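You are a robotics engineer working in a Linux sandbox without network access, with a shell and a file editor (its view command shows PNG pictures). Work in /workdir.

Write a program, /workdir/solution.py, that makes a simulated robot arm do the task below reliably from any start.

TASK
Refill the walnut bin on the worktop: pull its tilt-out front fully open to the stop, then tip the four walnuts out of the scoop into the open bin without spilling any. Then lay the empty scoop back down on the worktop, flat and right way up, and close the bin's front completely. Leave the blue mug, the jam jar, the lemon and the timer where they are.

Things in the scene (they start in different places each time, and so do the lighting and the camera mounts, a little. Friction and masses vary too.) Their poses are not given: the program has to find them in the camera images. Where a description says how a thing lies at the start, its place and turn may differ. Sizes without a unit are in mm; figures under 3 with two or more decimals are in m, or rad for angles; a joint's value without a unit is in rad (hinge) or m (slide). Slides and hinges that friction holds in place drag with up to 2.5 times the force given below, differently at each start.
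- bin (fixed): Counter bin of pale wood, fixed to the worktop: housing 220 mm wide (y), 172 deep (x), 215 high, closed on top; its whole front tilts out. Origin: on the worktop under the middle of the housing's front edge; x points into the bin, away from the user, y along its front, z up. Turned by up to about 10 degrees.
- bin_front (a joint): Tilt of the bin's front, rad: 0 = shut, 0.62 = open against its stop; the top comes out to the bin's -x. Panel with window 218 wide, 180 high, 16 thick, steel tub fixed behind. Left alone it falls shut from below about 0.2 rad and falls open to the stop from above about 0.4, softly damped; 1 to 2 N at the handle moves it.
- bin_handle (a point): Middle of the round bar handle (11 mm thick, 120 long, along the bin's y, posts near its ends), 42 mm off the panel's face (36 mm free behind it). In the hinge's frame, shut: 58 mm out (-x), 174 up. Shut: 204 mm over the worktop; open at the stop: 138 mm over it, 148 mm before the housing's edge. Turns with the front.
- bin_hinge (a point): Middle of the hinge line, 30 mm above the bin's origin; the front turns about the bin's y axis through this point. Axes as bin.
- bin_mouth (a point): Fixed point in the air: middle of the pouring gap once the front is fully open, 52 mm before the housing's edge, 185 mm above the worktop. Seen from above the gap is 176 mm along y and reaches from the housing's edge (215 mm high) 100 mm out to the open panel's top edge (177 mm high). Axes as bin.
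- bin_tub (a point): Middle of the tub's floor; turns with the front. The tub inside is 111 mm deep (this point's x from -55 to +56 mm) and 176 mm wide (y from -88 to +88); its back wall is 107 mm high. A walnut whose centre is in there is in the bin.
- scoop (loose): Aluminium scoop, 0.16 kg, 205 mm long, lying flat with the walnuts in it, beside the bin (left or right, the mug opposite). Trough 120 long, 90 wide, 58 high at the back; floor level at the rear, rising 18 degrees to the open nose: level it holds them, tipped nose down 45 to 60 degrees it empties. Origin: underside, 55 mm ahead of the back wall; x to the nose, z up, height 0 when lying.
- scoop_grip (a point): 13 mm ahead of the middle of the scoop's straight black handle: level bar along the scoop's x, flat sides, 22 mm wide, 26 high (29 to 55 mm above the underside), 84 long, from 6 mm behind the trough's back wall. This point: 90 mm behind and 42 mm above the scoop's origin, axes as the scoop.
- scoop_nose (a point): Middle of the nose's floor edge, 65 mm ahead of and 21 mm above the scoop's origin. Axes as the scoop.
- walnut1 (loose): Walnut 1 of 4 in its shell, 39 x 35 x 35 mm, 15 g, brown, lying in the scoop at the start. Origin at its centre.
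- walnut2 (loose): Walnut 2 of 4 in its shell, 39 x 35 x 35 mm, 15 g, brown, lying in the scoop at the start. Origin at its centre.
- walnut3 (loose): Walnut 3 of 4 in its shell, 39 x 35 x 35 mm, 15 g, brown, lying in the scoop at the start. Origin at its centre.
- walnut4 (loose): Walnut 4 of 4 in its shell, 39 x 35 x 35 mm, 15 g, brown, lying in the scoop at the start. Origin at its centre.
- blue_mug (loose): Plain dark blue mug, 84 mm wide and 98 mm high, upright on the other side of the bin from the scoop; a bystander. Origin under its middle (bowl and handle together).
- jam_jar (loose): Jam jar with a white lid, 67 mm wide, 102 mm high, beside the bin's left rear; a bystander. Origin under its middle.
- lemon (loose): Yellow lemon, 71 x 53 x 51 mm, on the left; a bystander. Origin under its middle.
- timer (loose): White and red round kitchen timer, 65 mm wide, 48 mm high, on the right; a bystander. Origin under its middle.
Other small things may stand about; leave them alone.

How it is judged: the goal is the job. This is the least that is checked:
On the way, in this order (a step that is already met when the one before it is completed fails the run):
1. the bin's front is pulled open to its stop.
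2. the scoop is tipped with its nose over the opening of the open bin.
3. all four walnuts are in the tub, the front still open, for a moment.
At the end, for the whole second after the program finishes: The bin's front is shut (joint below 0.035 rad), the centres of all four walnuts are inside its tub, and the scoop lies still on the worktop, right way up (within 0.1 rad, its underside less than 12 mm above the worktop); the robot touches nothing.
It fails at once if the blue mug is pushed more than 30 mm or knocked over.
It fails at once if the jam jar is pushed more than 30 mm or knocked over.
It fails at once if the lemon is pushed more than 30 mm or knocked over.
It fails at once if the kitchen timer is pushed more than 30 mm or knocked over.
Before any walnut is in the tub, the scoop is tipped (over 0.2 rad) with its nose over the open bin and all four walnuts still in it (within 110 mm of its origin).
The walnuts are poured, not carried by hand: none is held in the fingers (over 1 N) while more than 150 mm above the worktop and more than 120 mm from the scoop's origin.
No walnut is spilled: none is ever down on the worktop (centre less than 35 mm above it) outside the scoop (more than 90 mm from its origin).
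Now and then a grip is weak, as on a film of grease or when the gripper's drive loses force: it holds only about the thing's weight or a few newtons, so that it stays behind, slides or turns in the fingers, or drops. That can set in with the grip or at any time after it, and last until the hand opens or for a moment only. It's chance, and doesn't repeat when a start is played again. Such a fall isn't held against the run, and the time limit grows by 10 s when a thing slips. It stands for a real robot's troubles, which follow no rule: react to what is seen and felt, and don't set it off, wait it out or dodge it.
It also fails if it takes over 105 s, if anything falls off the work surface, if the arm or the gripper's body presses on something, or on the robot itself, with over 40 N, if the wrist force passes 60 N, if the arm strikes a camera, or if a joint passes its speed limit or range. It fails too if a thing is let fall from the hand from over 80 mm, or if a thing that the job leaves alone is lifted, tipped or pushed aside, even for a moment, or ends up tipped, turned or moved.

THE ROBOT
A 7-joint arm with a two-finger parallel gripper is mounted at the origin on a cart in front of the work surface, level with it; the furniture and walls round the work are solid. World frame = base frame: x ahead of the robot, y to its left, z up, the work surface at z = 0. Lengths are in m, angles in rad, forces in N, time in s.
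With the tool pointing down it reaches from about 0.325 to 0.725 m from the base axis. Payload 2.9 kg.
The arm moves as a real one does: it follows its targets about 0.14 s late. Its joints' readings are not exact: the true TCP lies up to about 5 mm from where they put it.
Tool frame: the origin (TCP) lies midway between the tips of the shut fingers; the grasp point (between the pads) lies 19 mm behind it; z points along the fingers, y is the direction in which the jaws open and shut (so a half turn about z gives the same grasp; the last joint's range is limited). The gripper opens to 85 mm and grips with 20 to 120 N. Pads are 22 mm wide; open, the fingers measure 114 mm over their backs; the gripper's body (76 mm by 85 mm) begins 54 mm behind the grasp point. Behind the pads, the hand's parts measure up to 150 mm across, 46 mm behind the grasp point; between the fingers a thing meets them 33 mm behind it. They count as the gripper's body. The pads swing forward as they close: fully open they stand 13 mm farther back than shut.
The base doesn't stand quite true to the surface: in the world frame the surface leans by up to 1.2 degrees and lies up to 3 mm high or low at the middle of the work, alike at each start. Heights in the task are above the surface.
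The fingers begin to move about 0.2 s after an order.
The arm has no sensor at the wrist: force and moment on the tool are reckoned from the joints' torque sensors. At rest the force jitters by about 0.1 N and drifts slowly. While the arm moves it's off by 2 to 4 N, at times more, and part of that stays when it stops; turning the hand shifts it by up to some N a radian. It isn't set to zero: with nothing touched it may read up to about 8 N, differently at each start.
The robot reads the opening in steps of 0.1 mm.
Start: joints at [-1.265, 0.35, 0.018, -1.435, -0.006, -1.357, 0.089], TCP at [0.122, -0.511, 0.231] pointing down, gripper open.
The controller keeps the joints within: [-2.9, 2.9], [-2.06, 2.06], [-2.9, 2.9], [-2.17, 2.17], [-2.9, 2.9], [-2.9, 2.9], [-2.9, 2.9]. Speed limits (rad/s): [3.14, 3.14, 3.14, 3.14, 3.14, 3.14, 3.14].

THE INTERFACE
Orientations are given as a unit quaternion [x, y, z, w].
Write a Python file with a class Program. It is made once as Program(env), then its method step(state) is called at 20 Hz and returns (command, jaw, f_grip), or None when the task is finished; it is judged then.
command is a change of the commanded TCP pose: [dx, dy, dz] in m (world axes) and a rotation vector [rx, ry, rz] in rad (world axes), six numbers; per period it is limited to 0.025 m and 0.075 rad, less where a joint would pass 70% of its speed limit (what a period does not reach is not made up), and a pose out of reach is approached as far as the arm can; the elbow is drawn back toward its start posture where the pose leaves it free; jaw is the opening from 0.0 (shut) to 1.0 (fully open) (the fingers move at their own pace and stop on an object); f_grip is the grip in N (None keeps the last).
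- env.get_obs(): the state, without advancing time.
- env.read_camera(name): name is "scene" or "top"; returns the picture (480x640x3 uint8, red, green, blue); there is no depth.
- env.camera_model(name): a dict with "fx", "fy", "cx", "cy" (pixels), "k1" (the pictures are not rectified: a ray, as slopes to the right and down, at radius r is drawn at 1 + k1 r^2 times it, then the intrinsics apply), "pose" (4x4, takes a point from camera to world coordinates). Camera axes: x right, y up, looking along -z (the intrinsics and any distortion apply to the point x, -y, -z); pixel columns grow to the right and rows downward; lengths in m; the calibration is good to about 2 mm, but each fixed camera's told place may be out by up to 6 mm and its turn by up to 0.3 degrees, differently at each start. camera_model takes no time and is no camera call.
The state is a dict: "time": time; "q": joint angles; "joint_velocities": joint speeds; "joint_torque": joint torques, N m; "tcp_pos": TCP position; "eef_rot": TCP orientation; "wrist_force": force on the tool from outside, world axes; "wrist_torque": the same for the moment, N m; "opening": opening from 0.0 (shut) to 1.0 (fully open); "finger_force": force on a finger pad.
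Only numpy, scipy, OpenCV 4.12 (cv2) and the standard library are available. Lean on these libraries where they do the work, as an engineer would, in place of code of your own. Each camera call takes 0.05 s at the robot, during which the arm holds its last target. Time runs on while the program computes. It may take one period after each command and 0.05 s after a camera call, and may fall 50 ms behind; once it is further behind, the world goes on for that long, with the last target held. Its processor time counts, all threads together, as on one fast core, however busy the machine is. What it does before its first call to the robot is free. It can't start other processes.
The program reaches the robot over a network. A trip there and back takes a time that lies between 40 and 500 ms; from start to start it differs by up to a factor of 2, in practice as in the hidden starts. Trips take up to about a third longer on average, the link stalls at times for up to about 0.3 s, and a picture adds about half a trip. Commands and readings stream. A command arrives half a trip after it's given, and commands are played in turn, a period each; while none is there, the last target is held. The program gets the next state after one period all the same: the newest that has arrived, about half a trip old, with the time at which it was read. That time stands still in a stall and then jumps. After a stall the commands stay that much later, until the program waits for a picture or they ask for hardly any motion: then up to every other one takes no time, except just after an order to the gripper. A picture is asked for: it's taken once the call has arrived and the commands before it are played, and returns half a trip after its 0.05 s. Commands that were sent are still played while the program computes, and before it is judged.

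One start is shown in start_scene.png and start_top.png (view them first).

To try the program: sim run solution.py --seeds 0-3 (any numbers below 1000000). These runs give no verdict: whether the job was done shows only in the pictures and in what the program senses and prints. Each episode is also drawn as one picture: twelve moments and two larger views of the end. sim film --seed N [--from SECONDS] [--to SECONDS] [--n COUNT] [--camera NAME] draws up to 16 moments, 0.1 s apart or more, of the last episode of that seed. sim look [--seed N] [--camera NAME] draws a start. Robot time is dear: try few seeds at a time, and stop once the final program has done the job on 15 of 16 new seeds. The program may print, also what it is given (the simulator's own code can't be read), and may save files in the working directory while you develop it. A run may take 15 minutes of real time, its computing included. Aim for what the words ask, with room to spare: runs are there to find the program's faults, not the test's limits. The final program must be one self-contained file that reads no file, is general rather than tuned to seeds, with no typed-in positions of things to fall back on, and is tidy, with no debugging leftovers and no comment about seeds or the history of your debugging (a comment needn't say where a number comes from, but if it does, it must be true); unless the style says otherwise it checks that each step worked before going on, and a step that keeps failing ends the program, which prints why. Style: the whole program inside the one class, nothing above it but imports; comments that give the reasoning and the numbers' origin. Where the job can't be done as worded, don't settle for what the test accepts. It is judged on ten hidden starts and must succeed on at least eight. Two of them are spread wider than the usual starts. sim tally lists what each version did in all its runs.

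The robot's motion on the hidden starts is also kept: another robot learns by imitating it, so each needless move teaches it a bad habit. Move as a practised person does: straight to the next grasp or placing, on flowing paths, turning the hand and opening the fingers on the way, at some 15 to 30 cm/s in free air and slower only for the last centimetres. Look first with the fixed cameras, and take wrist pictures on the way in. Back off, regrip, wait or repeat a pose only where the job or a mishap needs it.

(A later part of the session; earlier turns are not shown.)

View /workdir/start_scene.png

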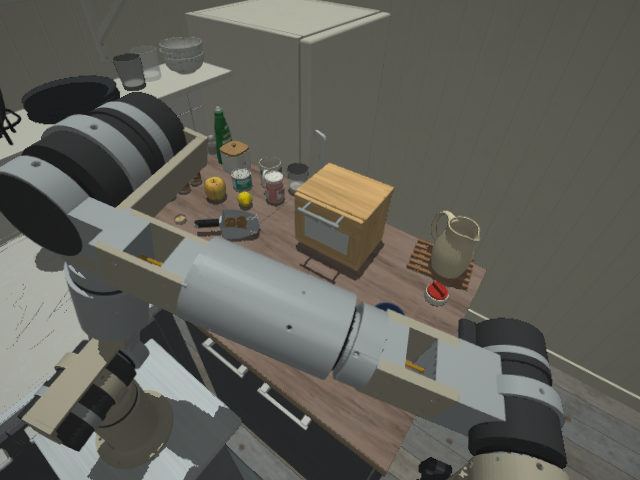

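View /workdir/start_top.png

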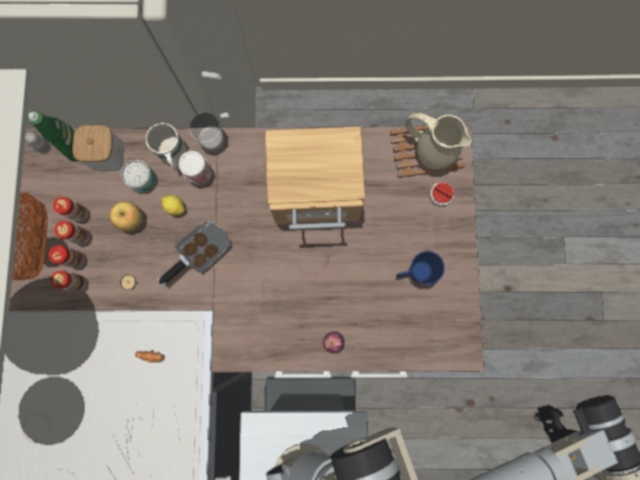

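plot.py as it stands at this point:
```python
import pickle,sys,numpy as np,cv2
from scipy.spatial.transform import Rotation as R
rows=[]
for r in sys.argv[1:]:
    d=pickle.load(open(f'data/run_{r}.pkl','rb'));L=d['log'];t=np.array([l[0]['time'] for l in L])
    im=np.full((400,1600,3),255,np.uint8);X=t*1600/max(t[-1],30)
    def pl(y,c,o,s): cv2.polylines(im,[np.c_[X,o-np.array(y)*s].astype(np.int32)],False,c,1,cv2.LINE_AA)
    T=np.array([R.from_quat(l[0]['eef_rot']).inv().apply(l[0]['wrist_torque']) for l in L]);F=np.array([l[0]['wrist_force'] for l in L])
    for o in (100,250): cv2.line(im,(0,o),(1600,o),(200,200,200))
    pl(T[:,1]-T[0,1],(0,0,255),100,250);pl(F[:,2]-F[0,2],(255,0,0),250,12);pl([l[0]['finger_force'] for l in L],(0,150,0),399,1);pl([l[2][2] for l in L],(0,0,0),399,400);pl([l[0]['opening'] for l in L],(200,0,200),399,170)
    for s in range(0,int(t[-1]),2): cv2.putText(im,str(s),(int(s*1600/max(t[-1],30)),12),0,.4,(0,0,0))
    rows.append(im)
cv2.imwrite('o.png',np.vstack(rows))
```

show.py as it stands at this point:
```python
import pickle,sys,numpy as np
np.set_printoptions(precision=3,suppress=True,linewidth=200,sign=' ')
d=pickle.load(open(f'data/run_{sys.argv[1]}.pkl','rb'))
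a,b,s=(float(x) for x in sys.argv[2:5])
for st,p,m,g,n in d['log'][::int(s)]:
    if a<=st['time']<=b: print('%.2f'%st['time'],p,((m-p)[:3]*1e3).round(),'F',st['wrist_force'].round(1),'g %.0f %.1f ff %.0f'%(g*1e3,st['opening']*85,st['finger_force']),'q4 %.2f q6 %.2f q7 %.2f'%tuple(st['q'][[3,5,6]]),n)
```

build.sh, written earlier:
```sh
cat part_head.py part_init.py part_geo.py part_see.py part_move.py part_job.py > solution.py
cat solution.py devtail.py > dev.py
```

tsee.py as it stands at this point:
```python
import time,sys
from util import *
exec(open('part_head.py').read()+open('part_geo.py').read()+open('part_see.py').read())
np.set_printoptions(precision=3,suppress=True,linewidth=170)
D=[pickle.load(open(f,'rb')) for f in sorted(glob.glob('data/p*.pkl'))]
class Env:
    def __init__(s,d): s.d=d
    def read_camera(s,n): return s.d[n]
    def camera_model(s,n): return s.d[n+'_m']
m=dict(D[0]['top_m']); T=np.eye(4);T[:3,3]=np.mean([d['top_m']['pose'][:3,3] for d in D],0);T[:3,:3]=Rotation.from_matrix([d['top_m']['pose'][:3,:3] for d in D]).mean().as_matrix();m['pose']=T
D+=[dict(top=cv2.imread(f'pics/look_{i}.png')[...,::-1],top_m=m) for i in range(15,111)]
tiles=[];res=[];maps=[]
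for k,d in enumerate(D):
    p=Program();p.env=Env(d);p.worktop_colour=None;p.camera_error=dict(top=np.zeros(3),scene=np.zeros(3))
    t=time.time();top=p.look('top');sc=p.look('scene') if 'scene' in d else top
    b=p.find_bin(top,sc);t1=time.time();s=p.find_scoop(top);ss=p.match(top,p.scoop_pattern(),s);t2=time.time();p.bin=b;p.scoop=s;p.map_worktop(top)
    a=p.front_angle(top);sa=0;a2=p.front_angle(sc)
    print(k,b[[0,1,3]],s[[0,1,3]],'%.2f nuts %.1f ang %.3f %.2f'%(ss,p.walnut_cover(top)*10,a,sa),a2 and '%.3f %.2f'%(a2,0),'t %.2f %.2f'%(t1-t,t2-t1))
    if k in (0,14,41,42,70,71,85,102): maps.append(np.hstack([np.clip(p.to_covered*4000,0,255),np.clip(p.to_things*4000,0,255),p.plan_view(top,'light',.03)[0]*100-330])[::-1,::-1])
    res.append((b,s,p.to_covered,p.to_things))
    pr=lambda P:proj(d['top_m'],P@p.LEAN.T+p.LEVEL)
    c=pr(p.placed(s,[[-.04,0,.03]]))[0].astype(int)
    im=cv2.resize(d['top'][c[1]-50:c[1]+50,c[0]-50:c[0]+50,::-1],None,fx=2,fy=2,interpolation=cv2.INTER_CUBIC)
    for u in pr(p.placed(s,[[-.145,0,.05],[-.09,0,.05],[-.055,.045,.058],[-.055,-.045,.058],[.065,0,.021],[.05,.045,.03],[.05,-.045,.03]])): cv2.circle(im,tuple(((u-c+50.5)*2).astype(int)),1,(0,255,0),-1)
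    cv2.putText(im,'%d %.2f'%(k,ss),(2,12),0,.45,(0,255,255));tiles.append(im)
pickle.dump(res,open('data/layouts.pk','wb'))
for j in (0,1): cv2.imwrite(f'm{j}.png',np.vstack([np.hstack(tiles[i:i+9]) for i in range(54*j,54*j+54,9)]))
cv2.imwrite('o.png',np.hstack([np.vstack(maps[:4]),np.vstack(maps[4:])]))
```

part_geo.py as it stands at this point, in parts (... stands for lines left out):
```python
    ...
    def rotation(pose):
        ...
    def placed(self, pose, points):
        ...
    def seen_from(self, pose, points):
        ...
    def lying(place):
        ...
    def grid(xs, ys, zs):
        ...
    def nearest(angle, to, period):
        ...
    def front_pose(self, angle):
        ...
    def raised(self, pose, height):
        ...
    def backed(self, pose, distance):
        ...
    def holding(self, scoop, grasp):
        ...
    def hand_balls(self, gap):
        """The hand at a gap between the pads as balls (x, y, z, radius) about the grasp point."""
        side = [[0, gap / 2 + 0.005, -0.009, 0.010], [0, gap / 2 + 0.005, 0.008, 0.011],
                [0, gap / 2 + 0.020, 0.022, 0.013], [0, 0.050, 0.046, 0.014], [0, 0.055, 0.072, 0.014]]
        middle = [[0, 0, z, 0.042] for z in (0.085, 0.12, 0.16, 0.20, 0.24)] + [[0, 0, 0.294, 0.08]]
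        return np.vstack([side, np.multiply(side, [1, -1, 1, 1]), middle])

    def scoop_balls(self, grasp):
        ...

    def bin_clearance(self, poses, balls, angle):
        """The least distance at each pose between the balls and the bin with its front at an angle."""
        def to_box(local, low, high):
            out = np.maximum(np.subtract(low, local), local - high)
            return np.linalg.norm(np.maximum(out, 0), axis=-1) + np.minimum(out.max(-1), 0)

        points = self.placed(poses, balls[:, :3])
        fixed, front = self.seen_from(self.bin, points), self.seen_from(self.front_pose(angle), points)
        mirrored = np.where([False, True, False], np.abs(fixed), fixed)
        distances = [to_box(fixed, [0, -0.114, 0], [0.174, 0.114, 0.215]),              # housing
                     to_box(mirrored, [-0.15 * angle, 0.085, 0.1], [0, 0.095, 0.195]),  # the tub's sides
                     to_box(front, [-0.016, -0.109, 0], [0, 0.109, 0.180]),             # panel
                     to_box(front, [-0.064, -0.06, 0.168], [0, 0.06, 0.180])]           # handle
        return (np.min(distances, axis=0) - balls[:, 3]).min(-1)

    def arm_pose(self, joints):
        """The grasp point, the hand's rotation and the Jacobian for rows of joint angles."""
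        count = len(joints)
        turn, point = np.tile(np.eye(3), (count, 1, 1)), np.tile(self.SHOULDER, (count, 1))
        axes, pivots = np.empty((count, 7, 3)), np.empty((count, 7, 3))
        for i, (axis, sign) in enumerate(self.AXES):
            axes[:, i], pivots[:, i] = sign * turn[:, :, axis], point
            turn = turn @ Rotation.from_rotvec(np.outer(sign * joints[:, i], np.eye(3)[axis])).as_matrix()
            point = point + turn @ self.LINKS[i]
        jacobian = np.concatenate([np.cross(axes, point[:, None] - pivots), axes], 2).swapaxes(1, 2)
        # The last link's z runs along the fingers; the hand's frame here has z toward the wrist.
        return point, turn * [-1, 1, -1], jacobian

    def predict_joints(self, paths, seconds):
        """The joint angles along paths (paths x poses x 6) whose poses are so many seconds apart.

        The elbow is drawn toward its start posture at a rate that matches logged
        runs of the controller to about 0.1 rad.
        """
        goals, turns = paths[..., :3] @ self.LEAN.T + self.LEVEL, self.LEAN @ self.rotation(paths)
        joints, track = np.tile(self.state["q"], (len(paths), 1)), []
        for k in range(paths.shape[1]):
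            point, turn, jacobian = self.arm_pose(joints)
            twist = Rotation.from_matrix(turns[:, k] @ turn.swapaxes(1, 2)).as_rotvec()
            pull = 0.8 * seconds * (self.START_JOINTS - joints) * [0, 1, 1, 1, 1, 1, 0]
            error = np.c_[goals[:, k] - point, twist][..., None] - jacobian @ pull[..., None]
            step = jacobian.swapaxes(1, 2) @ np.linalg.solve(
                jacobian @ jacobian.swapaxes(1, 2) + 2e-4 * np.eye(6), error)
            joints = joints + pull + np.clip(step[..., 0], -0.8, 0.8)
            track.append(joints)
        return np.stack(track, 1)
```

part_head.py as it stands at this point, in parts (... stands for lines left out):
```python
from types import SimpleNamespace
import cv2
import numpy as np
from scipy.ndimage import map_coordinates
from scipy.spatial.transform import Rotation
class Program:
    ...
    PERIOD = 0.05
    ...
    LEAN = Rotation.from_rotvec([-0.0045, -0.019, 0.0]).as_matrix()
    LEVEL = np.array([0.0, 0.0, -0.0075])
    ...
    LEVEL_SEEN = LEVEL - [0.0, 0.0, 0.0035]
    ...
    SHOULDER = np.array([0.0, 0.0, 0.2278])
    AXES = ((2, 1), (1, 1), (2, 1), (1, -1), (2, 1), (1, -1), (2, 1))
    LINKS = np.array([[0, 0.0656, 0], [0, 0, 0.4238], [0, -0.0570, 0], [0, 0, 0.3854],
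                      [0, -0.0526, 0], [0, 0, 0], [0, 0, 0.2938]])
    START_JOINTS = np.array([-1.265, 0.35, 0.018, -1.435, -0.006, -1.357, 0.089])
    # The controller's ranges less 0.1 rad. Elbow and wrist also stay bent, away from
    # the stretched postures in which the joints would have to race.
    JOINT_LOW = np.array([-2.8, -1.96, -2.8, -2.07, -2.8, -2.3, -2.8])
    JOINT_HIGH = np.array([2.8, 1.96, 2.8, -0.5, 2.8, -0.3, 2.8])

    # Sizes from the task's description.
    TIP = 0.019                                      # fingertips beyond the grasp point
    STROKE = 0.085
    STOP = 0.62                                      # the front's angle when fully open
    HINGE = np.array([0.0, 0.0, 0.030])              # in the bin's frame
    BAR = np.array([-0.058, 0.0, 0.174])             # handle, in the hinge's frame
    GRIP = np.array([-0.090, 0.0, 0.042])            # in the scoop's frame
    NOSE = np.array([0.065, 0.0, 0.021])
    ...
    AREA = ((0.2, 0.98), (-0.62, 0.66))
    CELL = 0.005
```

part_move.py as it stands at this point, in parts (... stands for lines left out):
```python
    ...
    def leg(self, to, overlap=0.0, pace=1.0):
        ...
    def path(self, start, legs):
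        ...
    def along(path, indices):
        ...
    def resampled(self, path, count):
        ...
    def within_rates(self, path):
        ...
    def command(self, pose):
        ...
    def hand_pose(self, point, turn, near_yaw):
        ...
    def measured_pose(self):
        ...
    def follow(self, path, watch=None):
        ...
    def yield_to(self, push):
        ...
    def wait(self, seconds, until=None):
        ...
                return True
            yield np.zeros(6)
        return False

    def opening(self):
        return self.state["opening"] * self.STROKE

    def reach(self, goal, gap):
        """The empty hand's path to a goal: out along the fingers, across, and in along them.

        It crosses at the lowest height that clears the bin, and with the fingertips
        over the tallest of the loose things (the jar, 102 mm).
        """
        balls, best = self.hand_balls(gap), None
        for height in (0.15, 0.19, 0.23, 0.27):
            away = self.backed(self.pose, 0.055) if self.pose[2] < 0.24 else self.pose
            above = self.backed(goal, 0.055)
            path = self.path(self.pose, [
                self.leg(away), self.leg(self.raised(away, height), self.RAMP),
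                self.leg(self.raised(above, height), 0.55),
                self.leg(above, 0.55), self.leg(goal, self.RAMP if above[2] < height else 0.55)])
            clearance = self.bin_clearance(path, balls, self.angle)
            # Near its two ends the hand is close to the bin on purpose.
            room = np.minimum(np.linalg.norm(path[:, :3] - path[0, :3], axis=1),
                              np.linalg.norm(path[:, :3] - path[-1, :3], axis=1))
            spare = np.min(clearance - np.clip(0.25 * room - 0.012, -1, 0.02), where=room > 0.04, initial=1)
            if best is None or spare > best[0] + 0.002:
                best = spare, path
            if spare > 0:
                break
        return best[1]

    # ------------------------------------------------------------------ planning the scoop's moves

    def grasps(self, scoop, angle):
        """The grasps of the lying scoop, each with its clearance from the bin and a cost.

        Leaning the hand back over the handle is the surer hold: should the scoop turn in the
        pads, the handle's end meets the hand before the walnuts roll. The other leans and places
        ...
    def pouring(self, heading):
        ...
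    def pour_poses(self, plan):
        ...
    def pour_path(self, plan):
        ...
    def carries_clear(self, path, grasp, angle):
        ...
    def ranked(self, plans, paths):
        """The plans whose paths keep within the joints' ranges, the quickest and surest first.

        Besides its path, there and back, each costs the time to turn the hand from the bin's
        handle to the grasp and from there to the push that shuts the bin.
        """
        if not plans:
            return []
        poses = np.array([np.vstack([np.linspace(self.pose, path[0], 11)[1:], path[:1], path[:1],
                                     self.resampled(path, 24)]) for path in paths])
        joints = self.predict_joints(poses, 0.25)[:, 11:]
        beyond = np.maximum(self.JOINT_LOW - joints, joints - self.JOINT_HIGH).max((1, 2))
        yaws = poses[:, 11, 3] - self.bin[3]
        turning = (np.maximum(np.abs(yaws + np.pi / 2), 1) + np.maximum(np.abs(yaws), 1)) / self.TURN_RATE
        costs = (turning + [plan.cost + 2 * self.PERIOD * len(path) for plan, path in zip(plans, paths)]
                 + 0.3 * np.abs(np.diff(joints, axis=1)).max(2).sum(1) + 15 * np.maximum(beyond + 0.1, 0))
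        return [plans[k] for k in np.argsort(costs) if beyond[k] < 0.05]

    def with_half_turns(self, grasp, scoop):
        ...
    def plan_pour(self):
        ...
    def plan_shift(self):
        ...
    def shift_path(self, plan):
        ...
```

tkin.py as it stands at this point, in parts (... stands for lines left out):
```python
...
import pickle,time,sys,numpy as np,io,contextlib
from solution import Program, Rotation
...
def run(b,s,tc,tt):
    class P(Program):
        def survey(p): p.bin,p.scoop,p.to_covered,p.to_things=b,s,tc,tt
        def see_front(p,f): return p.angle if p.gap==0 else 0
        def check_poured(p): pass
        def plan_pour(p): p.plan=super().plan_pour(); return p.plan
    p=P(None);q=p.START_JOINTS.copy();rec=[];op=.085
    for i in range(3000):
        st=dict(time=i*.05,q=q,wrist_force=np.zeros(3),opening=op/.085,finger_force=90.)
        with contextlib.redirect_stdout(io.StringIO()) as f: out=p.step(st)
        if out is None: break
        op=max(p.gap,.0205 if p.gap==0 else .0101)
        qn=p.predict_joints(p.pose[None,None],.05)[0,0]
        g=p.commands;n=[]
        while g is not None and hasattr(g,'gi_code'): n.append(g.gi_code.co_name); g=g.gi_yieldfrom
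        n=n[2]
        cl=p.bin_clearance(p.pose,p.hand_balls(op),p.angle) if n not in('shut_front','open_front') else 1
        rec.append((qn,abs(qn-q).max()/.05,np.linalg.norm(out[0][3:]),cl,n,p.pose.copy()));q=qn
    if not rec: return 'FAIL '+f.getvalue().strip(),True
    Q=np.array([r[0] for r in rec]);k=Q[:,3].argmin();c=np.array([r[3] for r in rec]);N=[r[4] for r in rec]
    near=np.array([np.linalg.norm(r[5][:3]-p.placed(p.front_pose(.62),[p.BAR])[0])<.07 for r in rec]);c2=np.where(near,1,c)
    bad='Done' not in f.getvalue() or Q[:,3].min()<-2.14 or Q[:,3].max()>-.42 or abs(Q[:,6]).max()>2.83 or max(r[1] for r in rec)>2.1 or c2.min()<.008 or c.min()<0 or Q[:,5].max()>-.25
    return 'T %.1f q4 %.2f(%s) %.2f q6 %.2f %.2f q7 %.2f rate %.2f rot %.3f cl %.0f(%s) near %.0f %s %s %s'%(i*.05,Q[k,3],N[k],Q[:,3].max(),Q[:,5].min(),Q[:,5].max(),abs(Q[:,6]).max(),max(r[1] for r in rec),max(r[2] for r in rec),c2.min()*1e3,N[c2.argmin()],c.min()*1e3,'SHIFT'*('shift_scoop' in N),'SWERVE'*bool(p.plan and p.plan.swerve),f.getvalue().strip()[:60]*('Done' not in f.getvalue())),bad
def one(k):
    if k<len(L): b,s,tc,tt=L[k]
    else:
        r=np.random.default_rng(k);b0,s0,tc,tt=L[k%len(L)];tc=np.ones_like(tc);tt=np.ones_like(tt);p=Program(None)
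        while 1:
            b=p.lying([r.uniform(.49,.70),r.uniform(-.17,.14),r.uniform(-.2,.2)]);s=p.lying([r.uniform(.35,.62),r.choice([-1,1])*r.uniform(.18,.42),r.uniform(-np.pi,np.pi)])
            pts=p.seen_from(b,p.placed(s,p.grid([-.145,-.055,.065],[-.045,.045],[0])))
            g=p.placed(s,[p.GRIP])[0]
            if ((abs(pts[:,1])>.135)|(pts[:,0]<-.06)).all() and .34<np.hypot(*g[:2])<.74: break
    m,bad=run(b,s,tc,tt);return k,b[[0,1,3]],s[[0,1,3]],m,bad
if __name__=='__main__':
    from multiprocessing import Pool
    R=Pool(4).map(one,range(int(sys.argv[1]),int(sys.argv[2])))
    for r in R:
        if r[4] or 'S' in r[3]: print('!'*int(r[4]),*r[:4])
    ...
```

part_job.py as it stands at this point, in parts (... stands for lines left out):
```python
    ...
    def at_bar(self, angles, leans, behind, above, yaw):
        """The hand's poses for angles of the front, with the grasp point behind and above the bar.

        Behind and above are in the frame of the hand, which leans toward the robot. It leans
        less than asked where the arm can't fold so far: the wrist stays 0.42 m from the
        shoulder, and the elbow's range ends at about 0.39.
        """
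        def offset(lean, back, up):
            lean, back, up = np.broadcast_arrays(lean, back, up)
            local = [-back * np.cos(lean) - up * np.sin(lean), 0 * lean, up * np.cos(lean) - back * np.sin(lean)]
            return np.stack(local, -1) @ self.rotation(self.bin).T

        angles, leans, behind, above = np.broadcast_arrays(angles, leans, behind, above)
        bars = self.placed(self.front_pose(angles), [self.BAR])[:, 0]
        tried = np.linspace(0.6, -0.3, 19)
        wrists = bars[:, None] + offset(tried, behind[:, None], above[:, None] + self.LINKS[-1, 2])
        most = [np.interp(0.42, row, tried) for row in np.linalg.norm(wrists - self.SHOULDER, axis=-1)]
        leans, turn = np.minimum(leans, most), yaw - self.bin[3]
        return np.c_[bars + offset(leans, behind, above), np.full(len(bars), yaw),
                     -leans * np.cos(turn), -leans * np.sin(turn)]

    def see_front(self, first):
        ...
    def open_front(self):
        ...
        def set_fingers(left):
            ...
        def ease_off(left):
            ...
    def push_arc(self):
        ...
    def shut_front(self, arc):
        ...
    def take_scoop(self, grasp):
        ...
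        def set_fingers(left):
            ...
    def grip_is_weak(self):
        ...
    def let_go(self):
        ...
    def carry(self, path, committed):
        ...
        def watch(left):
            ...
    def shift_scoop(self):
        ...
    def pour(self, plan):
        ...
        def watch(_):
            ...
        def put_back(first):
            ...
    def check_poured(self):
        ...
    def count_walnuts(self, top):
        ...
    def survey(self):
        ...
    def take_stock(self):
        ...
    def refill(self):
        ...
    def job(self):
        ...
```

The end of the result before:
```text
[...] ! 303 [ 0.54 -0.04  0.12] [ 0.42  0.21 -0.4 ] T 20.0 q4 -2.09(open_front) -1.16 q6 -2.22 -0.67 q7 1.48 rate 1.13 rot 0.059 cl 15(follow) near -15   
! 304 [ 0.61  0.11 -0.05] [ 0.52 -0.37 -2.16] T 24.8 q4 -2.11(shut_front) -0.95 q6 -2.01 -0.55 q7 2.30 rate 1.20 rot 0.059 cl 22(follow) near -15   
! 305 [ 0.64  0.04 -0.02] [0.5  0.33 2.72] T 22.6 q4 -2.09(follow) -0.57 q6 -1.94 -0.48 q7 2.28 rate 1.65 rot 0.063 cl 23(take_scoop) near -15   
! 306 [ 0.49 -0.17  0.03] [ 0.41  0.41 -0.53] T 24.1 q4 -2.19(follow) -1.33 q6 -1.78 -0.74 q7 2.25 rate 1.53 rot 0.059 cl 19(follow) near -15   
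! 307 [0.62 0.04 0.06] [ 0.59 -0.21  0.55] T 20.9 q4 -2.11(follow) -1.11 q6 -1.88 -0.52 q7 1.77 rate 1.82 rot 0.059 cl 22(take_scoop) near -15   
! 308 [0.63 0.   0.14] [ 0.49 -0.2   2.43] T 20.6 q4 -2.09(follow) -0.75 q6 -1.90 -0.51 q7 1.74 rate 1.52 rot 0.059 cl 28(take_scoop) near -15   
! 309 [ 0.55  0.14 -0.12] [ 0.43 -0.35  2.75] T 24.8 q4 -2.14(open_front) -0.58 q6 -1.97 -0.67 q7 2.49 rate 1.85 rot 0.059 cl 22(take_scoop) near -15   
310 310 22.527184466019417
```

```bash
cd /workdir; python3 - <<'E'
s=open('part_geo.py').read()
a=s.index("        points = self.placed(poses, balls");b=s.index("        return (np.min(distances")
s=s[:a]+'''        points = self.placed(poses, balls[:, :3])
        fixed, front = self.seen_from(self.bin, points), self.seen_from(self.front_pose(angle), points)
        for local in (fixed, front):
            local[..., 1] = np.abs(local[..., 1])    # the bin's two halves are alike
        distances = [to_box(fixed, [0, -0.114, 0], [0.174, 0.114, 0.215]),           # housing
                     to_box(fixed, [-0.15 * angle, 0.085, 0.1], [0, 0.095, 0.195]),  # the tub's side
                     to_box(front, [-0.016, -0.109, 0], [0, 0.109, 0.180]),          # panel
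                     to_box(front, [-0.064, -0.06, 0.168], [-0.052, 0.06, 0.180]),   # bar
                     to_box(front, [-0.064, 0.042, 0.168], [0, 0.054, 0.180])]       # post
'''+s[b:]
s=s.replace('''    def predict_joints''','''    def beyond_range(self, joints):
        """By how much each track of joint angles breaks the working ranges; negative if it doesn't."""
        return np.maximum(self.JOINT_LOW - joints, joints - self.JOINT_HIGH).max((-2, -1))

    def predict_joints''')
open('part_geo.py','w').write(s)
s=open('part_head.py').read()
s=s.replace("-0.5, 2.8, -0.3","-0.62, 2.8, -0.3")
open('part_head.py','w').write(s)
s=open('part_move.py').read()
s=s.replace("beyond = np.maximum(self.JOINT_LOW - joints, joints - self.JOINT_HIGH).max((1, 2))","beyond = self.beyond_range(joints)")
a=s.index("    def reach(");b=s.index("    # ------------------------------------------------------------------ planning")
s=s[:a]+'''    def reach(self, goal, gap):
        """The empty hand's path to a goal: out along the fingers, across, and in along them.

        It crosses with the fingertips over the tallest loose thing (the jar, 102 mm), as low as
        clears the bin. It bows away from the base where the elbow can't fold enough to go straight.
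        """
        away = self.backed(self.pose, 0.055) if self.pose[2] < 0.24 else self.pose
        above, paths = self.backed(goal, 0.055), []
        share = np.linspace(0, 1, 13)[1:, None]
        for height in (0.15, 0.19, 0.23, 0.27):
            first, last = self.raised(away, height), self.raised(above, height)
            for bow in (0.0, 0.03, 0.07):
                across = first + share * (last - first)
                across[:, :2] *= 1 + bow * 4 * share * (1 - share) / np.hypot(across[:, :1], across[:, 1:2])
                paths.append(self.path(self.pose, [
                    self.leg(away), self.leg(first, self.RAMP), self.leg(across, 0.55),
                    self.leg(above, 0.55), self.leg(goal, self.RAMP if above[2] < height else 0.55)]))
        poses = np.array([self.resampled(path, 24) for path in paths])
        # Near its two ends the hand is close to the bin on purpose; further off it wants 2 cm.
        from_ends = np.linalg.norm(poses[..., None, :3] - np.array([self.pose[:3], goal[:3]]), axis=-1).min(-1)
        wanted = np.clip(0.25 * from_ends - 0.012, -1, 0.02)
        short = (wanted - self.bin_clearance(poses, self.hand_balls(gap), self.angle)).max(1)
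        beyond = self.beyond_range(self.predict_joints(poses, len(paths[0]) * self.PERIOD / 24))
        lengths = np.linalg.norm(np.diff(poses[..., :3], axis=1), axis=-1).sum(1)
        return paths[np.argmin(lengths + 30 * np.maximum(short, 0) + 4 * np.maximum(beyond - 0.03, 0))]

'''+s[b:]
open('part_move.py','w').write(s)
s=open('tkin.py').read().replace("c.min()<0 or","c.min()<-.004 or").replace("if r[4] or 'S' in r[3]","if r[4]")
open('tkin.py','w').write(s)
E
sh build.sh; export OMP_NUM_THREADS=1;  python3 tkin.py 0 310 | tail -40
```

```text
! 209 [0.55 0.01 0.07] [0.35 0.36 1.63] T 21.5 q4 -2.09(open_front) -1.25 q6 -1.98 -0.61 q7 2.67 rate 1.27 rot 0.059 cl 21(take_scoop) near -10   
! 211 [ 0.58 -0.05 -0.12] [0.52 0.42 2.7 ] T 24.8 q4 -2.10(open_front) -0.71 q6 -2.00 -0.59 q7 2.26 rate 1.09 rot 0.059 cl 25(take_scoop) near -5   
! 217 [0.67 0.05 0.09] [ 0.53 -0.4   1.09] T 23.3 q4 -2.15(follow) -0.71 q6 -2.01 -0.40 q7 2.19 rate 1.08 rot 0.059 cl 20(follow) near -1   
! 219 [ 0.53  0.05 -0.1 ] [ 0.48 -0.19 -0.19] T 21.6 q4 -2.11(open_front) -1.33 q6 -2.20 -0.69 q7 2.04 rate 1.86 rot 0.060 cl 21(take_scoop) near -12   
! 222 [0.57 0.05 0.09] [ 0.58 -0.2   0.35] T 22.0 q4 -2.10(open_front) -1.20 q6 -2.03 -0.59 q7 1.75 rate 1.82 rot 0.059 cl 25(follow) near -7   
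! 226 [0.53 0.   0.  ] [ 0.55  0.24 -2.83] T 22.9 q4 -2.10(open_front) -0.81 q6 -1.66 -0.67 q7 1.91 rate 1.30 rot 0.060 cl 31(take_scoop) near -12   
! 231 [ 0.61  0.1  -0.14] [ 0.46 -0.28  0.82] T 23.1 q4 -2.17(follow) -1.08 q6 -2.03 -0.57 q7 2.61 rate 1.17 rot 0.059 cl 16(take_scoop) near -1   
! 233 [ 0.51  0.01 -0.16] [ 0.47 -0.36 -3.06] T 24.8 q4 -2.10(open_front) -0.76 q6 -2.11 -0.77 q7 2.37 rate 1.87 rot 0.059 cl 13(take_scoop) near -15   
! 237 [ 0.54 -0.08  0.03] [ 0.62  0.18 -2.77] T 22.9 q4 -2.08(open_front) -0.87 q6 -1.83 -0.66 q7 2.01 rate 1.40 rot 0.059 cl 30(take_scoop) near -10   
! 238 [0.58 0.09 0.18] [0.51 0.34 0.94] T 22.5 q4 -2.10(open_front) -0.99 q6 -2.25 -0.59 q7 1.74 rate 1.20 rot 0.059 cl 20(take_scoop) near -5   
! 239 [ 0.49 -0.09  0.09] [ 0.46  0.24 -0.94] T 21.5 q4 -2.09(open_front) -1.40 q6 -1.72 -0.79 q7 2.35 rate 1.84 rot 0.059 cl 18(take_scoop) near -15   
! 241 [ 0.54 -0.06  0.1 ] [ 0.46  0.3  -2.69] T 22.6 q4 -2.08(open_front) -0.86 q6 -1.78 -0.67 q7 1.96 rate 1.39 rot 0.059 cl 18(follow) near -10   
! 242 [ 0.51  0.1  -0.03] [ 0.38  0.26 -0.82] T 26.5 q4 -2.09(shift_scoop) -1.26 q6 -1.94 -0.74 q7 2.46 rate 1.74 rot 0.059 cl 21(take_scoop) near -13 SHIFT  
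! 243 [0.65 0.06 0.09] [ 0.36 -0.4   1.2 ] T 24.0 q4 -2.15(follow) -0.95 q6 -1.93 -0.45 q7 2.24 rate 1.19 rot 0.059 cl 23(follow) near -1   
! 244 [0.52 0.04 0.05] [ 0.55 -0.27 -0.61] T 21.3 q4 -2.10(open_front) -1.25 q6 -2.20 -0.64 q7 1.78 rate 1.47 rot 0.059 cl 17(take_scoop) near -14   
! 245 [ 0.58 -0.02 -0.15] [0.38 0.3  2.21] T 20.9 q4 -2.10(open_front) -1.24 q6 -1.87 -0.61 q7 2.36 rate 1.23 rot 0.061 cl 19(follow) near -6   
! 246 [ 0.54 -0.07  0.11] [0.54 0.23 2.14] T 23.0 q4 -2.08(open_front) -1.10 q6 -2.07 -0.67 q7 2.49 rate 1.37 rot 0.059 cl 31(take_scoop) near -9   
! 250 [ 0.53  0.03 -0.17] [ 0.41 -0.38 -2.17] T 23.8 q4 -2.12(shut_front) -1.20 q6 -2.02 -0.68 q7 2.10 rate 1.13 rot 0.060 cl 17(follow) near -11   
! 253 [ 0.54  0.03 -0.17] [ 0.54 -0.35  0.99] T 23.2 q4 -2.14(shut_front) -0.90 q6 -1.68 -0.65 q7 2.11 rate 1.25 rot 0.059 cl 19(take_scoop) near -10   
! 254 [ 0.58 -0.01  0.1 ] [ 0.4  -0.29  2.46] T 21.0 q4 -2.10(follow) -0.69 q6 -2.06 -0.60 q7 1.73 rate 1.68 rot 0.059 cl 28(follow) near -5   
! 257 [ 0.59 -0.01 -0.18] [ 0.49 -0.23  1.81] T 21.1 q4 -2.12(shut_front) -0.79 q6 -1.86 -0.60 q7 2.06 rate 1.66 rot 0.059 cl 19(follow) near -4   
! 258 [0.56 0.1  0.1 ] [0.38 0.39 0.63] T 21.2 q4 -2.11(open_front) -0.93 q6 -2.32 -0.61 q7 1.89 rate 1.17 rot 0.059 cl 21(take_scoop) near -7   
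! 261 [0.56 0.01 0.15] [ 0.4   0.36 -1.03] T 22.6 q4 -2.09(open_front) -1.13 q6 -2.00 -0.63 q7 2.39 rate 1.69 rot 0.059 cl 19(follow) near -8   
! 263 [ 0.58  0.11 -0.06] [ 0.39 -0.24  0.46] T 22.6 q4 -2.14(follow) -1.20 q6 -1.97 -0.61 q7 2.57 rate 1.18 rot 0.060 cl 22(follow) near -3   
! 265 [ 0.58 -0.09 -0.12] [ 0.56  0.27 -0.72] T 21.4 q4 -2.09(open_front) -1.09 q6 -1.89 -0.59 q7 2.05 rate 1.52 rot 0.059 cl 17(follow) near -4   
! 266 [ 0.53 -0.03  0.17] [ 0.42  0.26 -1.05] T 22.0 q4 -2.09(follow) -1.23 q6 -1.93 -0.68 q7 2.46 rate 1.79 rot 0.059 cl 13(follow) near -11   
! 270 [ 0.57  0.09 -0.01] [0.42 0.22 1.56] T 25.6 q4 -2.10(shut_front) -1.13 q6 -2.11 -0.61 q7 2.38 rate 1.45 rot 0.059 cl 16(follow) near -5 SHIFT  
! 272 [ 0.58 -0.06  0.06] [ 0.54  0.41 -0.94] T 23.7 q4 -2.08(open_front) -0.81 q6 -1.95 -0.62 q7 2.18 rate 1.55 rot 0.059 cl 11(follow) near -5   
! 273 [0.58 0.11 0.14] [ 0.6   0.38 -0.6 ] T 21.9 q4 -2.11(open_front) -1.09 q6 -1.84 -0.58 q7 1.91 rate 1.32 rot 0.059 cl 22(take_scoop) near -4   
! 279 [ 0.5   0.09 -0.16] [ 0.4  -0.26 -0.46] T 23.3 q4 -2.13(shut_front) -1.29 q6 -2.18 -0.77 q7 2.25 rate 1.87 rot 0.059 cl 24(follow) near -13   
! 285 [ 0.5  -0.1   0.18] [ 0.36  0.4  -1.58] T 24.5 q4 -2.08(open_front) -0.69 q6 -1.97 -0.78 q7 2.05 rate 1.28 rot 0.060 cl 7(take_scoop) near -13   
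! 290 [ 0.57 -0.11 -0.06] [ 0.39  0.31 -2.35] T 22.5 q4 -2.08(open_front) -0.81 q6 -2.01 -0.61 q7 2.17 rate 1.30 rot 0.061 cl 17(take_scoop) near -5   
! 291 [ 0.53 -0.02  0.1 ] [ 0.36 -0.19 -1.82] T 25.8 q4 -2.09(follow) -1.22 q6 -2.10 -0.69 q7 1.53 rate 0.95 rot 0.059 cl 18(take_scoop) near -12 SHIFT  
! 295 [ 0.52 -0.15  0.18] [ 0.59  0.26 -0.42] T 22.5 q4 -2.06(open_front) -1.25 q6 -1.84 -0.66 q7 1.92 rate 1.29 rot 0.059 cl 21(take_scoop) near -6   
! 298 [ 0.56  0.02 -0.17] [0.4  0.19 0.7 ] T 21.2 q4 -2.11(open_front) -1.22 q6 -2.25 -0.64 q7 2.12 rate 1.51 rot 0.060 cl 19(take_scoop) near -8   
! 301 [ 0.5  -0.17  0.03] [0.43 0.31 3.06] T 23.3 q4 -2.07(open_front) -0.73 q6 -2.03 -0.73 q7 2.00 rate 1.32 rot 0.059 cl 18(take_scoop) near -11   
! 303 [ 0.54 -0.04  0.12] [ 0.42  0.21 -0.4 ] T 19.7 q4 -2.09(open_front) -1.16 q6 -2.22 -0.67 q7 1.48 rate 1.13 rot 0.059 cl 15(follow) near -11   
! 306 [ 0.49 -0.17  0.03] [ 0.41  0.41 -0.53] T 24.3 q4 -2.08(follow) -1.33 q6 -1.78 -0.74 q7 2.24 rate 1.33 rot 0.059 cl 24(take_scoop) near -12   
! 309 [ 0.55  0.14 -0.12] [ 0.43 -0.35  2.75] T 24.5 q4 -2.14(shut_front) -0.86 q6 -1.87 -0.67 q7 2.49 rate 1.85 rot 0.059 cl 22(take_scoop) near -4   
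310 120 22.44886731391586
```

```bash
cd /workdir; python3 - <<'E'
s=open('part_geo.py').read()
s=s.replace("[0, gap / 2 + 0.020, 0.022, 0.013], [0, 0.050, 0.046, 0.014], [0, 0.055, 0.072, 0.014]","[0, gap / 2 + 0.020, 0.034, 0.012], [0, 0.050, 0.055, 0.014], [0, 0.055, 0.08, 0.014]")
open('part_geo.py','w').write(s)
s=open('part_job.py').read()
s=s.replace('''        most = [np.interp(0.42, row, tried) for row in np.linalg.norm(wrists - self.SHOULDER, axis=-1)]
''','''        spans = np.linalg.norm(wrists - self.SHOULDER, axis=-1)
        most = [np.interp(0, row - np.where(tried > 0.12, 0.435, 0.42), tried) for row in spans]
''').replace('''the wrist stays 0.42 m from the
        shoulder, and the elbow's range ends at about 0.39.''','''the wrist stays 0.42 m or more from
        the shoulder, and the elbow's range ends at about 0.40.''')
s=s.replace("row - np.where(tried > 0.12, 0.435, 0.42), tried)","row - 0.42 - 0.06 * np.maximum(tried, 0), tried)")
open('part_job.py','w').write(s)
E
sh build.sh; export OMP_NUM_THREADS=1;  python3 tkin.py 0 310 | tail -40;  sim run dev.py --seeds 42,11,4,103 > out.txt 2>&1; grep -v "drawn\|printed" out.txt | sed 's/(forces.*limit)//'
```

```text
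! 37 [0.53 0.04 0.03] [ 0.46 -0.27  0.89] T 21.8 q4 -2.13(follow) -1.39 q6 -1.83 -0.78 q7 2.41 rate 1.30 rot 0.059 cl 8(follow) near -2   
! 127 [0.51 0.02 0.13] [ 0.39 -0.41  1.36] T 22.8 q4 -2.13(follow) -0.74 q6 -1.90 -0.84 q7 2.27 rate 1.28 rot 0.059 cl 17(take_scoop) near -5   
! 164 [ 0.51 -0.06 -0.05] [0.39 0.41 0.22] T 21.6 q4 -2.09(open_front) -1.29 q6 -2.08 -0.82 q7 1.64 rate 0.95 rot 0.060 cl 16(take_scoop) near -5   
! 173 [ 0.5  -0.01 -0.09] [0.48 0.33 1.85] T 22.6 q4 -2.10(open_front) -1.39 q6 -1.88 -0.85 q7 2.41 rate 1.36 rot 0.059 cl 22(follow) near -5   
! 188 [0.55 0.03 0.04] [0.45 0.22 0.8 ] FAIL Stopped at 0.0 s: there is no way to take the scoop and keep clear of the bin
! 233 [ 0.51  0.01 -0.16] [ 0.47 -0.36 -3.06] T 25.0 q4 -2.10(open_front) -0.76 q6 -2.11 -0.83 q7 2.37 rate 1.89 rot 0.059 cl 27(take_scoop) near -4   
! 239 [ 0.49 -0.09  0.09] [ 0.46  0.24 -0.94] T 21.5 q4 -2.09(open_front) -1.40 q6 -1.72 -0.86 q7 2.35 rate 1.84 rot 0.059 cl 18(take_scoop) near -5   
310 7 22.439482200647248
seed 42: ran (24.67 s, 0.14 s of it while the program computed)
  peaks : {'wrist_N': 11.16, 'joint_speed': 0.39}
    Done at 23.1 s: the scoop is empty and the bin is shut.
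    /workdir/data/run_2982.pkl
seed 11: ran (29.17 s, 0.15 s of it while the program computed)
  peaks : {'wrist_N': 20.94, 'joint_speed': 0.59}
    The grip on the scoop gave way at 10.6 s; taking it again.
    Done at 27.6 s: the scoop is empty and the bin is shut.
    /workdir/data/run_2983.pkl
seed 4: ran (23.16 s, 0.16 s of it while the program computed)
  peaks : {'wrist_N': 11.18, 'joint_speed': 0.36}
    Done at 21.6 s: the scoop is empty and the bin is shut.
    /workdir/data/run_2988.pkl
seed 103: ran (32.52 s, 0.23 s of it while the program computed)
  peaks : {'wrist_N': 13.95, 'joint_speed': 0.73}
    The grip on the scoop gave way at 14.6 s; taking it again.
    The grip on the scoop gave way at 16.2 s; taking it again.
    Done at 30.9 s: the scoop is empty and the bin is shut.
    /workdir/data/run_2986.pkl
4 run
```

```bash
cd /workdir; python3 plot.py 2982 2983 2988 2986; python3 show.py 2986 13.8 18 2 | cut -c1-140; grep drawn out.txt
```

View /workdir/o.png

```text
13.92 [ 0.451 -0.243  0.046  0.58   0.     0.   ] [ 1. -0.  1.] F [-1.5  2.4  6.3] g 0 20.5 ff 88 q4 -1.73 q6 -0.84 q7 -1.05 refill/pour/car
14.02 [ 0.451 -0.243  0.047  0.58   0.     0.   ] [ 1.  0.  0.] F [-1.9  2.3  4.9] g 0 20.5 ff 88 q4 -1.73 q6 -0.84 q7 -1.05 refill/pour/car
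14.12 [ 0.451 -0.243  0.05   0.58   0.     0.   ] [ 1. -0. -2.] F [-1.4  1.4  5.7] g 0 20.4 ff 90 q4 -1.73 q6 -0.84 q7 -1.06 refill/pour/car
14.22 [ 0.451 -0.243  0.052  0.58   0.     0.   ] [ 1.  0. -5.] F [-1.2  1.5  4.7] g 0 21.3 ff 35 q4 -1.74 q6 -0.84 q7 -1.06 refill/pour/car
14.32 [ 0.451 -0.243  0.048  0.58   0.     0.   ] [ 0.  0. -1.] F [-1.9  2.5  5.1] g 0 21.3 ff 34 q4 -1.74 q6 -0.84 q7 -1.05 refill/pour/car
14.42 [ 0.451 -0.243  0.046  0.58   0.     0.   ] [-0.  0.  0.] F [-0.9  1.9  3.8] g 0 21.3 ff 34 q4 -1.74 q6 -0.85 q7 -1.05 refill/pour/car
14.52 [ 0.451 -0.243  0.046  0.58   0.     0.   ] [-1.  1.  1.] F [-1.   1.3  1.5] g 0 21.3 ff 34 q4 -1.74 q6 -0.85 q7 -1.05 refill/pour/car
14.62 [ 0.451 -0.243  0.046  0.58   0.     0.   ] [-1.  1.  1.] F [-0.7  1.5  3.7] g 46 21.3 ff 34 q4 -1.74 q6 -0.85 q7 -1.05 refill/pour/ca
14.72 [ 0.451 -0.243  0.046  0.58   0.     0.   ] [-1.  1.  0.] F [-1.8  2.2  4.6] g 46 21.3 ff 35 q4 -1.74 q6 -0.85 q7 -1.04 refill/pour/ca
14.82 [ 0.451 -0.243  0.046  0.58   0.     0.   ] [-0.  1.  0.] F [-2.2  2.6  4.2] g 46 21.3 ff 35 q4 -1.74 q6 -0.85 q7 -1.04 refill/pour/ca
14.92 [ 0.451 -0.243  0.046  0.58   0.     0.   ] [-0.  1. -0.] F [-2.5  2.2  3.3] g 46 21.3 ff 34 q4 -1.74 q6 -0.84 q7 -1.03 refill/pour/ca
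15.02 [ 0.451 -0.243  0.046  0.58   0.     0.   ] [-1.  1. -0.] F [-1.9  1.6  1.7] g 0 33.4 ff 0 q4 -1.74 q6 -0.84 q7 -1.04 refill/pour/carr
15.12 [ 0.451 -0.243  0.046  0.58   0.     0.   ] [-0.  0. -0.] F [-2.2  1.9  1.6] g 0 45.8 ff 0 q4 -1.74 q6 -0.84 q7 -1.04 refill/pour/carr
15.22 [ 0.451 -0.243  0.046  0.58   0.     0.   ] [-0.  0.  0.] F [-2.4  2.   1.5] g 0 46.0 ff 0 q4 -1.74 q6 -0.84 q7 -1.04 refill/pour/carr
15.32 [ 0.451 -0.243  0.046  0.58   0.     0.   ] [-0.  0.  0.] F [-2.4  2.3  1.2] g 0 46.0 ff 0 q4 -1.74 q6 -0.84 q7 -1.04 refill/pour/carr
15.42 [ 0.451 -0.243  0.046  0.58   0.     0.   ] [-0. -0.  0.] F [-2.8  1.8  0.9] g 0 41.3 ff 0 q4 -1.74 q6 -0.84 q7 -1.04 refill/pour/carr
15.52 [ 0.451 -0.243  0.046  0.58   0.     0.   ] [-0. -0.  0.] F [-3.   1.9  1.4] g 0 26.6 ff 0 q4 -1.74 q6 -0.84 q7 -1.04 refill/pour/carr
15.62 [ 0.451 -0.243  0.046  0.58   0.     0.   ] [-1.  0.  0.] F [-2.4  2.6  2.4] g 0 20.5 ff 88 q4 -1.74 q6 -0.84 q7 -1.04 refill/pour/car
15.72 [ 0.451 -0.243  0.048  0.58   0.     0.   ] [-0. -0. -1.] F [-1.1  2.7  4.2] g 0 20.5 ff 88 q4 -1.74 q6 -0.84 q7 -1.03 refill/pour/car
15.82 [ 0.451 -0.243  0.052  0.58   0.     0.   ] [-0. -0. -5.] F [-1.   2.3  2.5] g 0 21.3 ff 37 q4 -1.74 q6 -0.84 q7 -1.03 refill/pour/car
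15.92 [ 0.451 -0.243  0.05   0.58   0.     0.   ] [-0. -0. -3.] F [-1.2  1.6  0.8] g 0 21.7 ff 14 q4 -1.74 q6 -0.84 q7 -1.03 refill/pour/car
16.02 [ 0.451 -0.243  0.047  0.58   0.     0.   ] [-0. -0.  1.] F [-1.7  1.8  0.4] g 0 21.7 ff 14 q4 -1.74 q6 -0.84 q7 -1.03 refill/pour/car
16.12 [ 0.451 -0.243  0.046  0.58   0.     0.   ] [-1. -0.  4.] F [-1.9  2.6  0.1] g 0 21.7 ff 13 q4 -1.74 q6 -0.85 q7 -1.03 refill/pour/car
16.22 [ 0.451 -0.243  0.046  0.58   0.     0.   ] [-1.  0.  4.] F [-1.6  2.1 -0.1] g 46 21.7 ff 13 q4 -1.74 q6 -0.85 q7 -1.03 refill/pour/ca
16.32 [ 0.451 -0.243  0.046  0.58   0.     0.   ] [-0.  0.  4.] F [-1.8  2.1  0.5] g 46 21.7 ff 13 q4 -1.74 q6 -0.85 q7 -1.03 refill/pour/ca
16.42 [ 0.451 -0.243  0.046  0.58   0.     0.   ] [ 0. -0.  4.] F [-2.3  1.9  0.8] g 46 21.7 ff 13 q4 -1.74 q6 -0.85 q7 -1.03 refill/pour/ca
16.52 [ 0.451 -0.243  0.046  0.58   0.     0.   ] [ 1. -0.  4.] F [-2.6  2.5  1.2] g 46 21.7 ff 13 q4 -1.74 q6 -0.84 q7 -1.03 refill/pour/ca
16.62 [ 0.451 -0.243  0.046  0.58   0.     0.   ] [ 1. -0.  3.] F [-2.8  1.8  2.7] g 46 26.4 ff 0 q4 -1.74 q6 -0.84 q7 -1.03 refill/pour/car
16.72 [ 0.451 -0.243  0.046  0.58   0.     0.   ] [ 0. -0.  2.] F [-2.9  1.8  3.4] g 0 41.1 ff 0 q4 -1.75 q6 -0.84 q7 -1.03 refill/pour/carr
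16.82 [ 0.451 -0.243  0.046  0.58   0.     0.   ] [ 0. -0.  1.] F [-2.5  1.5  2.7] g 0 46.0 ff 0 q4 -1.75 q6 -0.84 q7 -1.03 refill/pour/carr
16.92 [ 0.451 -0.243  0.046  0.58   0.     0.   ] [-0. -0.  1.] F [-2.7  1.3  2.4] g 0 46.0 ff 0 q4 -1.75 q6 -0.84 q7 -1.03 refill/pour/carr
17.02 [ 0.451 -0.243  0.046  0.58   0.     0.   ] [-0. -0.  1.] F [-2.7  1.5  2.3] g 0 46.0 ff 0 q4 -1.75 q6 -0.84 q7 -1.03 refill/pour/carr
17.12 [ 0.451 -0.243  0.046  0.58   0.     0.   ] [-0. -0.  1.] F [-2.4  1.5  2.1] g 0 34.0 ff 0 q4 -1.75 q6 -0.84 q7 -1.03 refill/pour/carr
17.22 [ 0.451 -0.243  0.046  0.58   0.     0.   ] [-0. -0.  1.] F [-3.3  2.6  3.2] g 0 20.5 ff 89 q4 -1.75 q6 -0.84 q7 -1.03 refill/pour/car
17.32 [ 0.451 -0.243  0.047  0.58   0.     0.   ] [ 0. -0. -0.] F [-1.6  2.5  7. ] g 0 20.5 ff 89 q4 -1.75 q6 -0.84 q7 -1.02 refill/pour/car
17.42 [ 0.451 -0.243  0.05   0.58   0.     0.   ] [ 0. -0. -3.] F [-1.7  2.8  7. ] g 0 20.5 ff 89 q4 -1.75 q6 -0.84 q7 -1.02 refill/pour/car
17.52 [ 0.451 -0.243  0.054  0.58   0.     0.   ] [ 0. -0. -7.] F [-2.2  3.3  7.6] g 0 20.5 ff 89 q4 -1.75 q6 -0.84 q7 -1.02 refill/pour/car
17.62 [ 0.451 -0.243  0.058  0.58   0.     0.   ] [  0.  -0. -12.] F [-3.1  3.1  8.4] g 0 20.5 ff 89 q4 -1.75 q6 -0.84 q7 -1.02 refill/pour/
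17.72 [ 0.451 -0.243  0.062  0.58   0.     0.   ] [  0.  -0. -16.] F [-1.8  3.1  7.5] g 0 20.5 ff 89 q4 -1.75 q6 -0.84 q7 -1.02 refill/pour/
17.82 [ 0.451 -0.243  0.067  0.58   0.     0.   ] [ -2.   1. -19.] F [-1.2  2.2 -1.4] g 0 20.5 ff 88 q4 -1.75 q6 -0.85 q7 -1.03 refill/pour/
17.92 [ 0.451 -0.243  0.076  0.58   0.     0.   ] [ -3.   2. -24.] F [-2.6  3.8 -1.5] g 0 20.5 ff 88 q4 -1.75 q6 -0.86 q7 -1.02 refill/pour/
seed 4 drawn, picture: /workdir/pics/film_31_4.png
seed 11 drawn, picture: /workdir/pics/film_31_11.png
seed 42 drawn, picture: /workdir/pics/film_31_42.png
seed 103 drawn, picture: /workdir/pics/film_31_103.png
```

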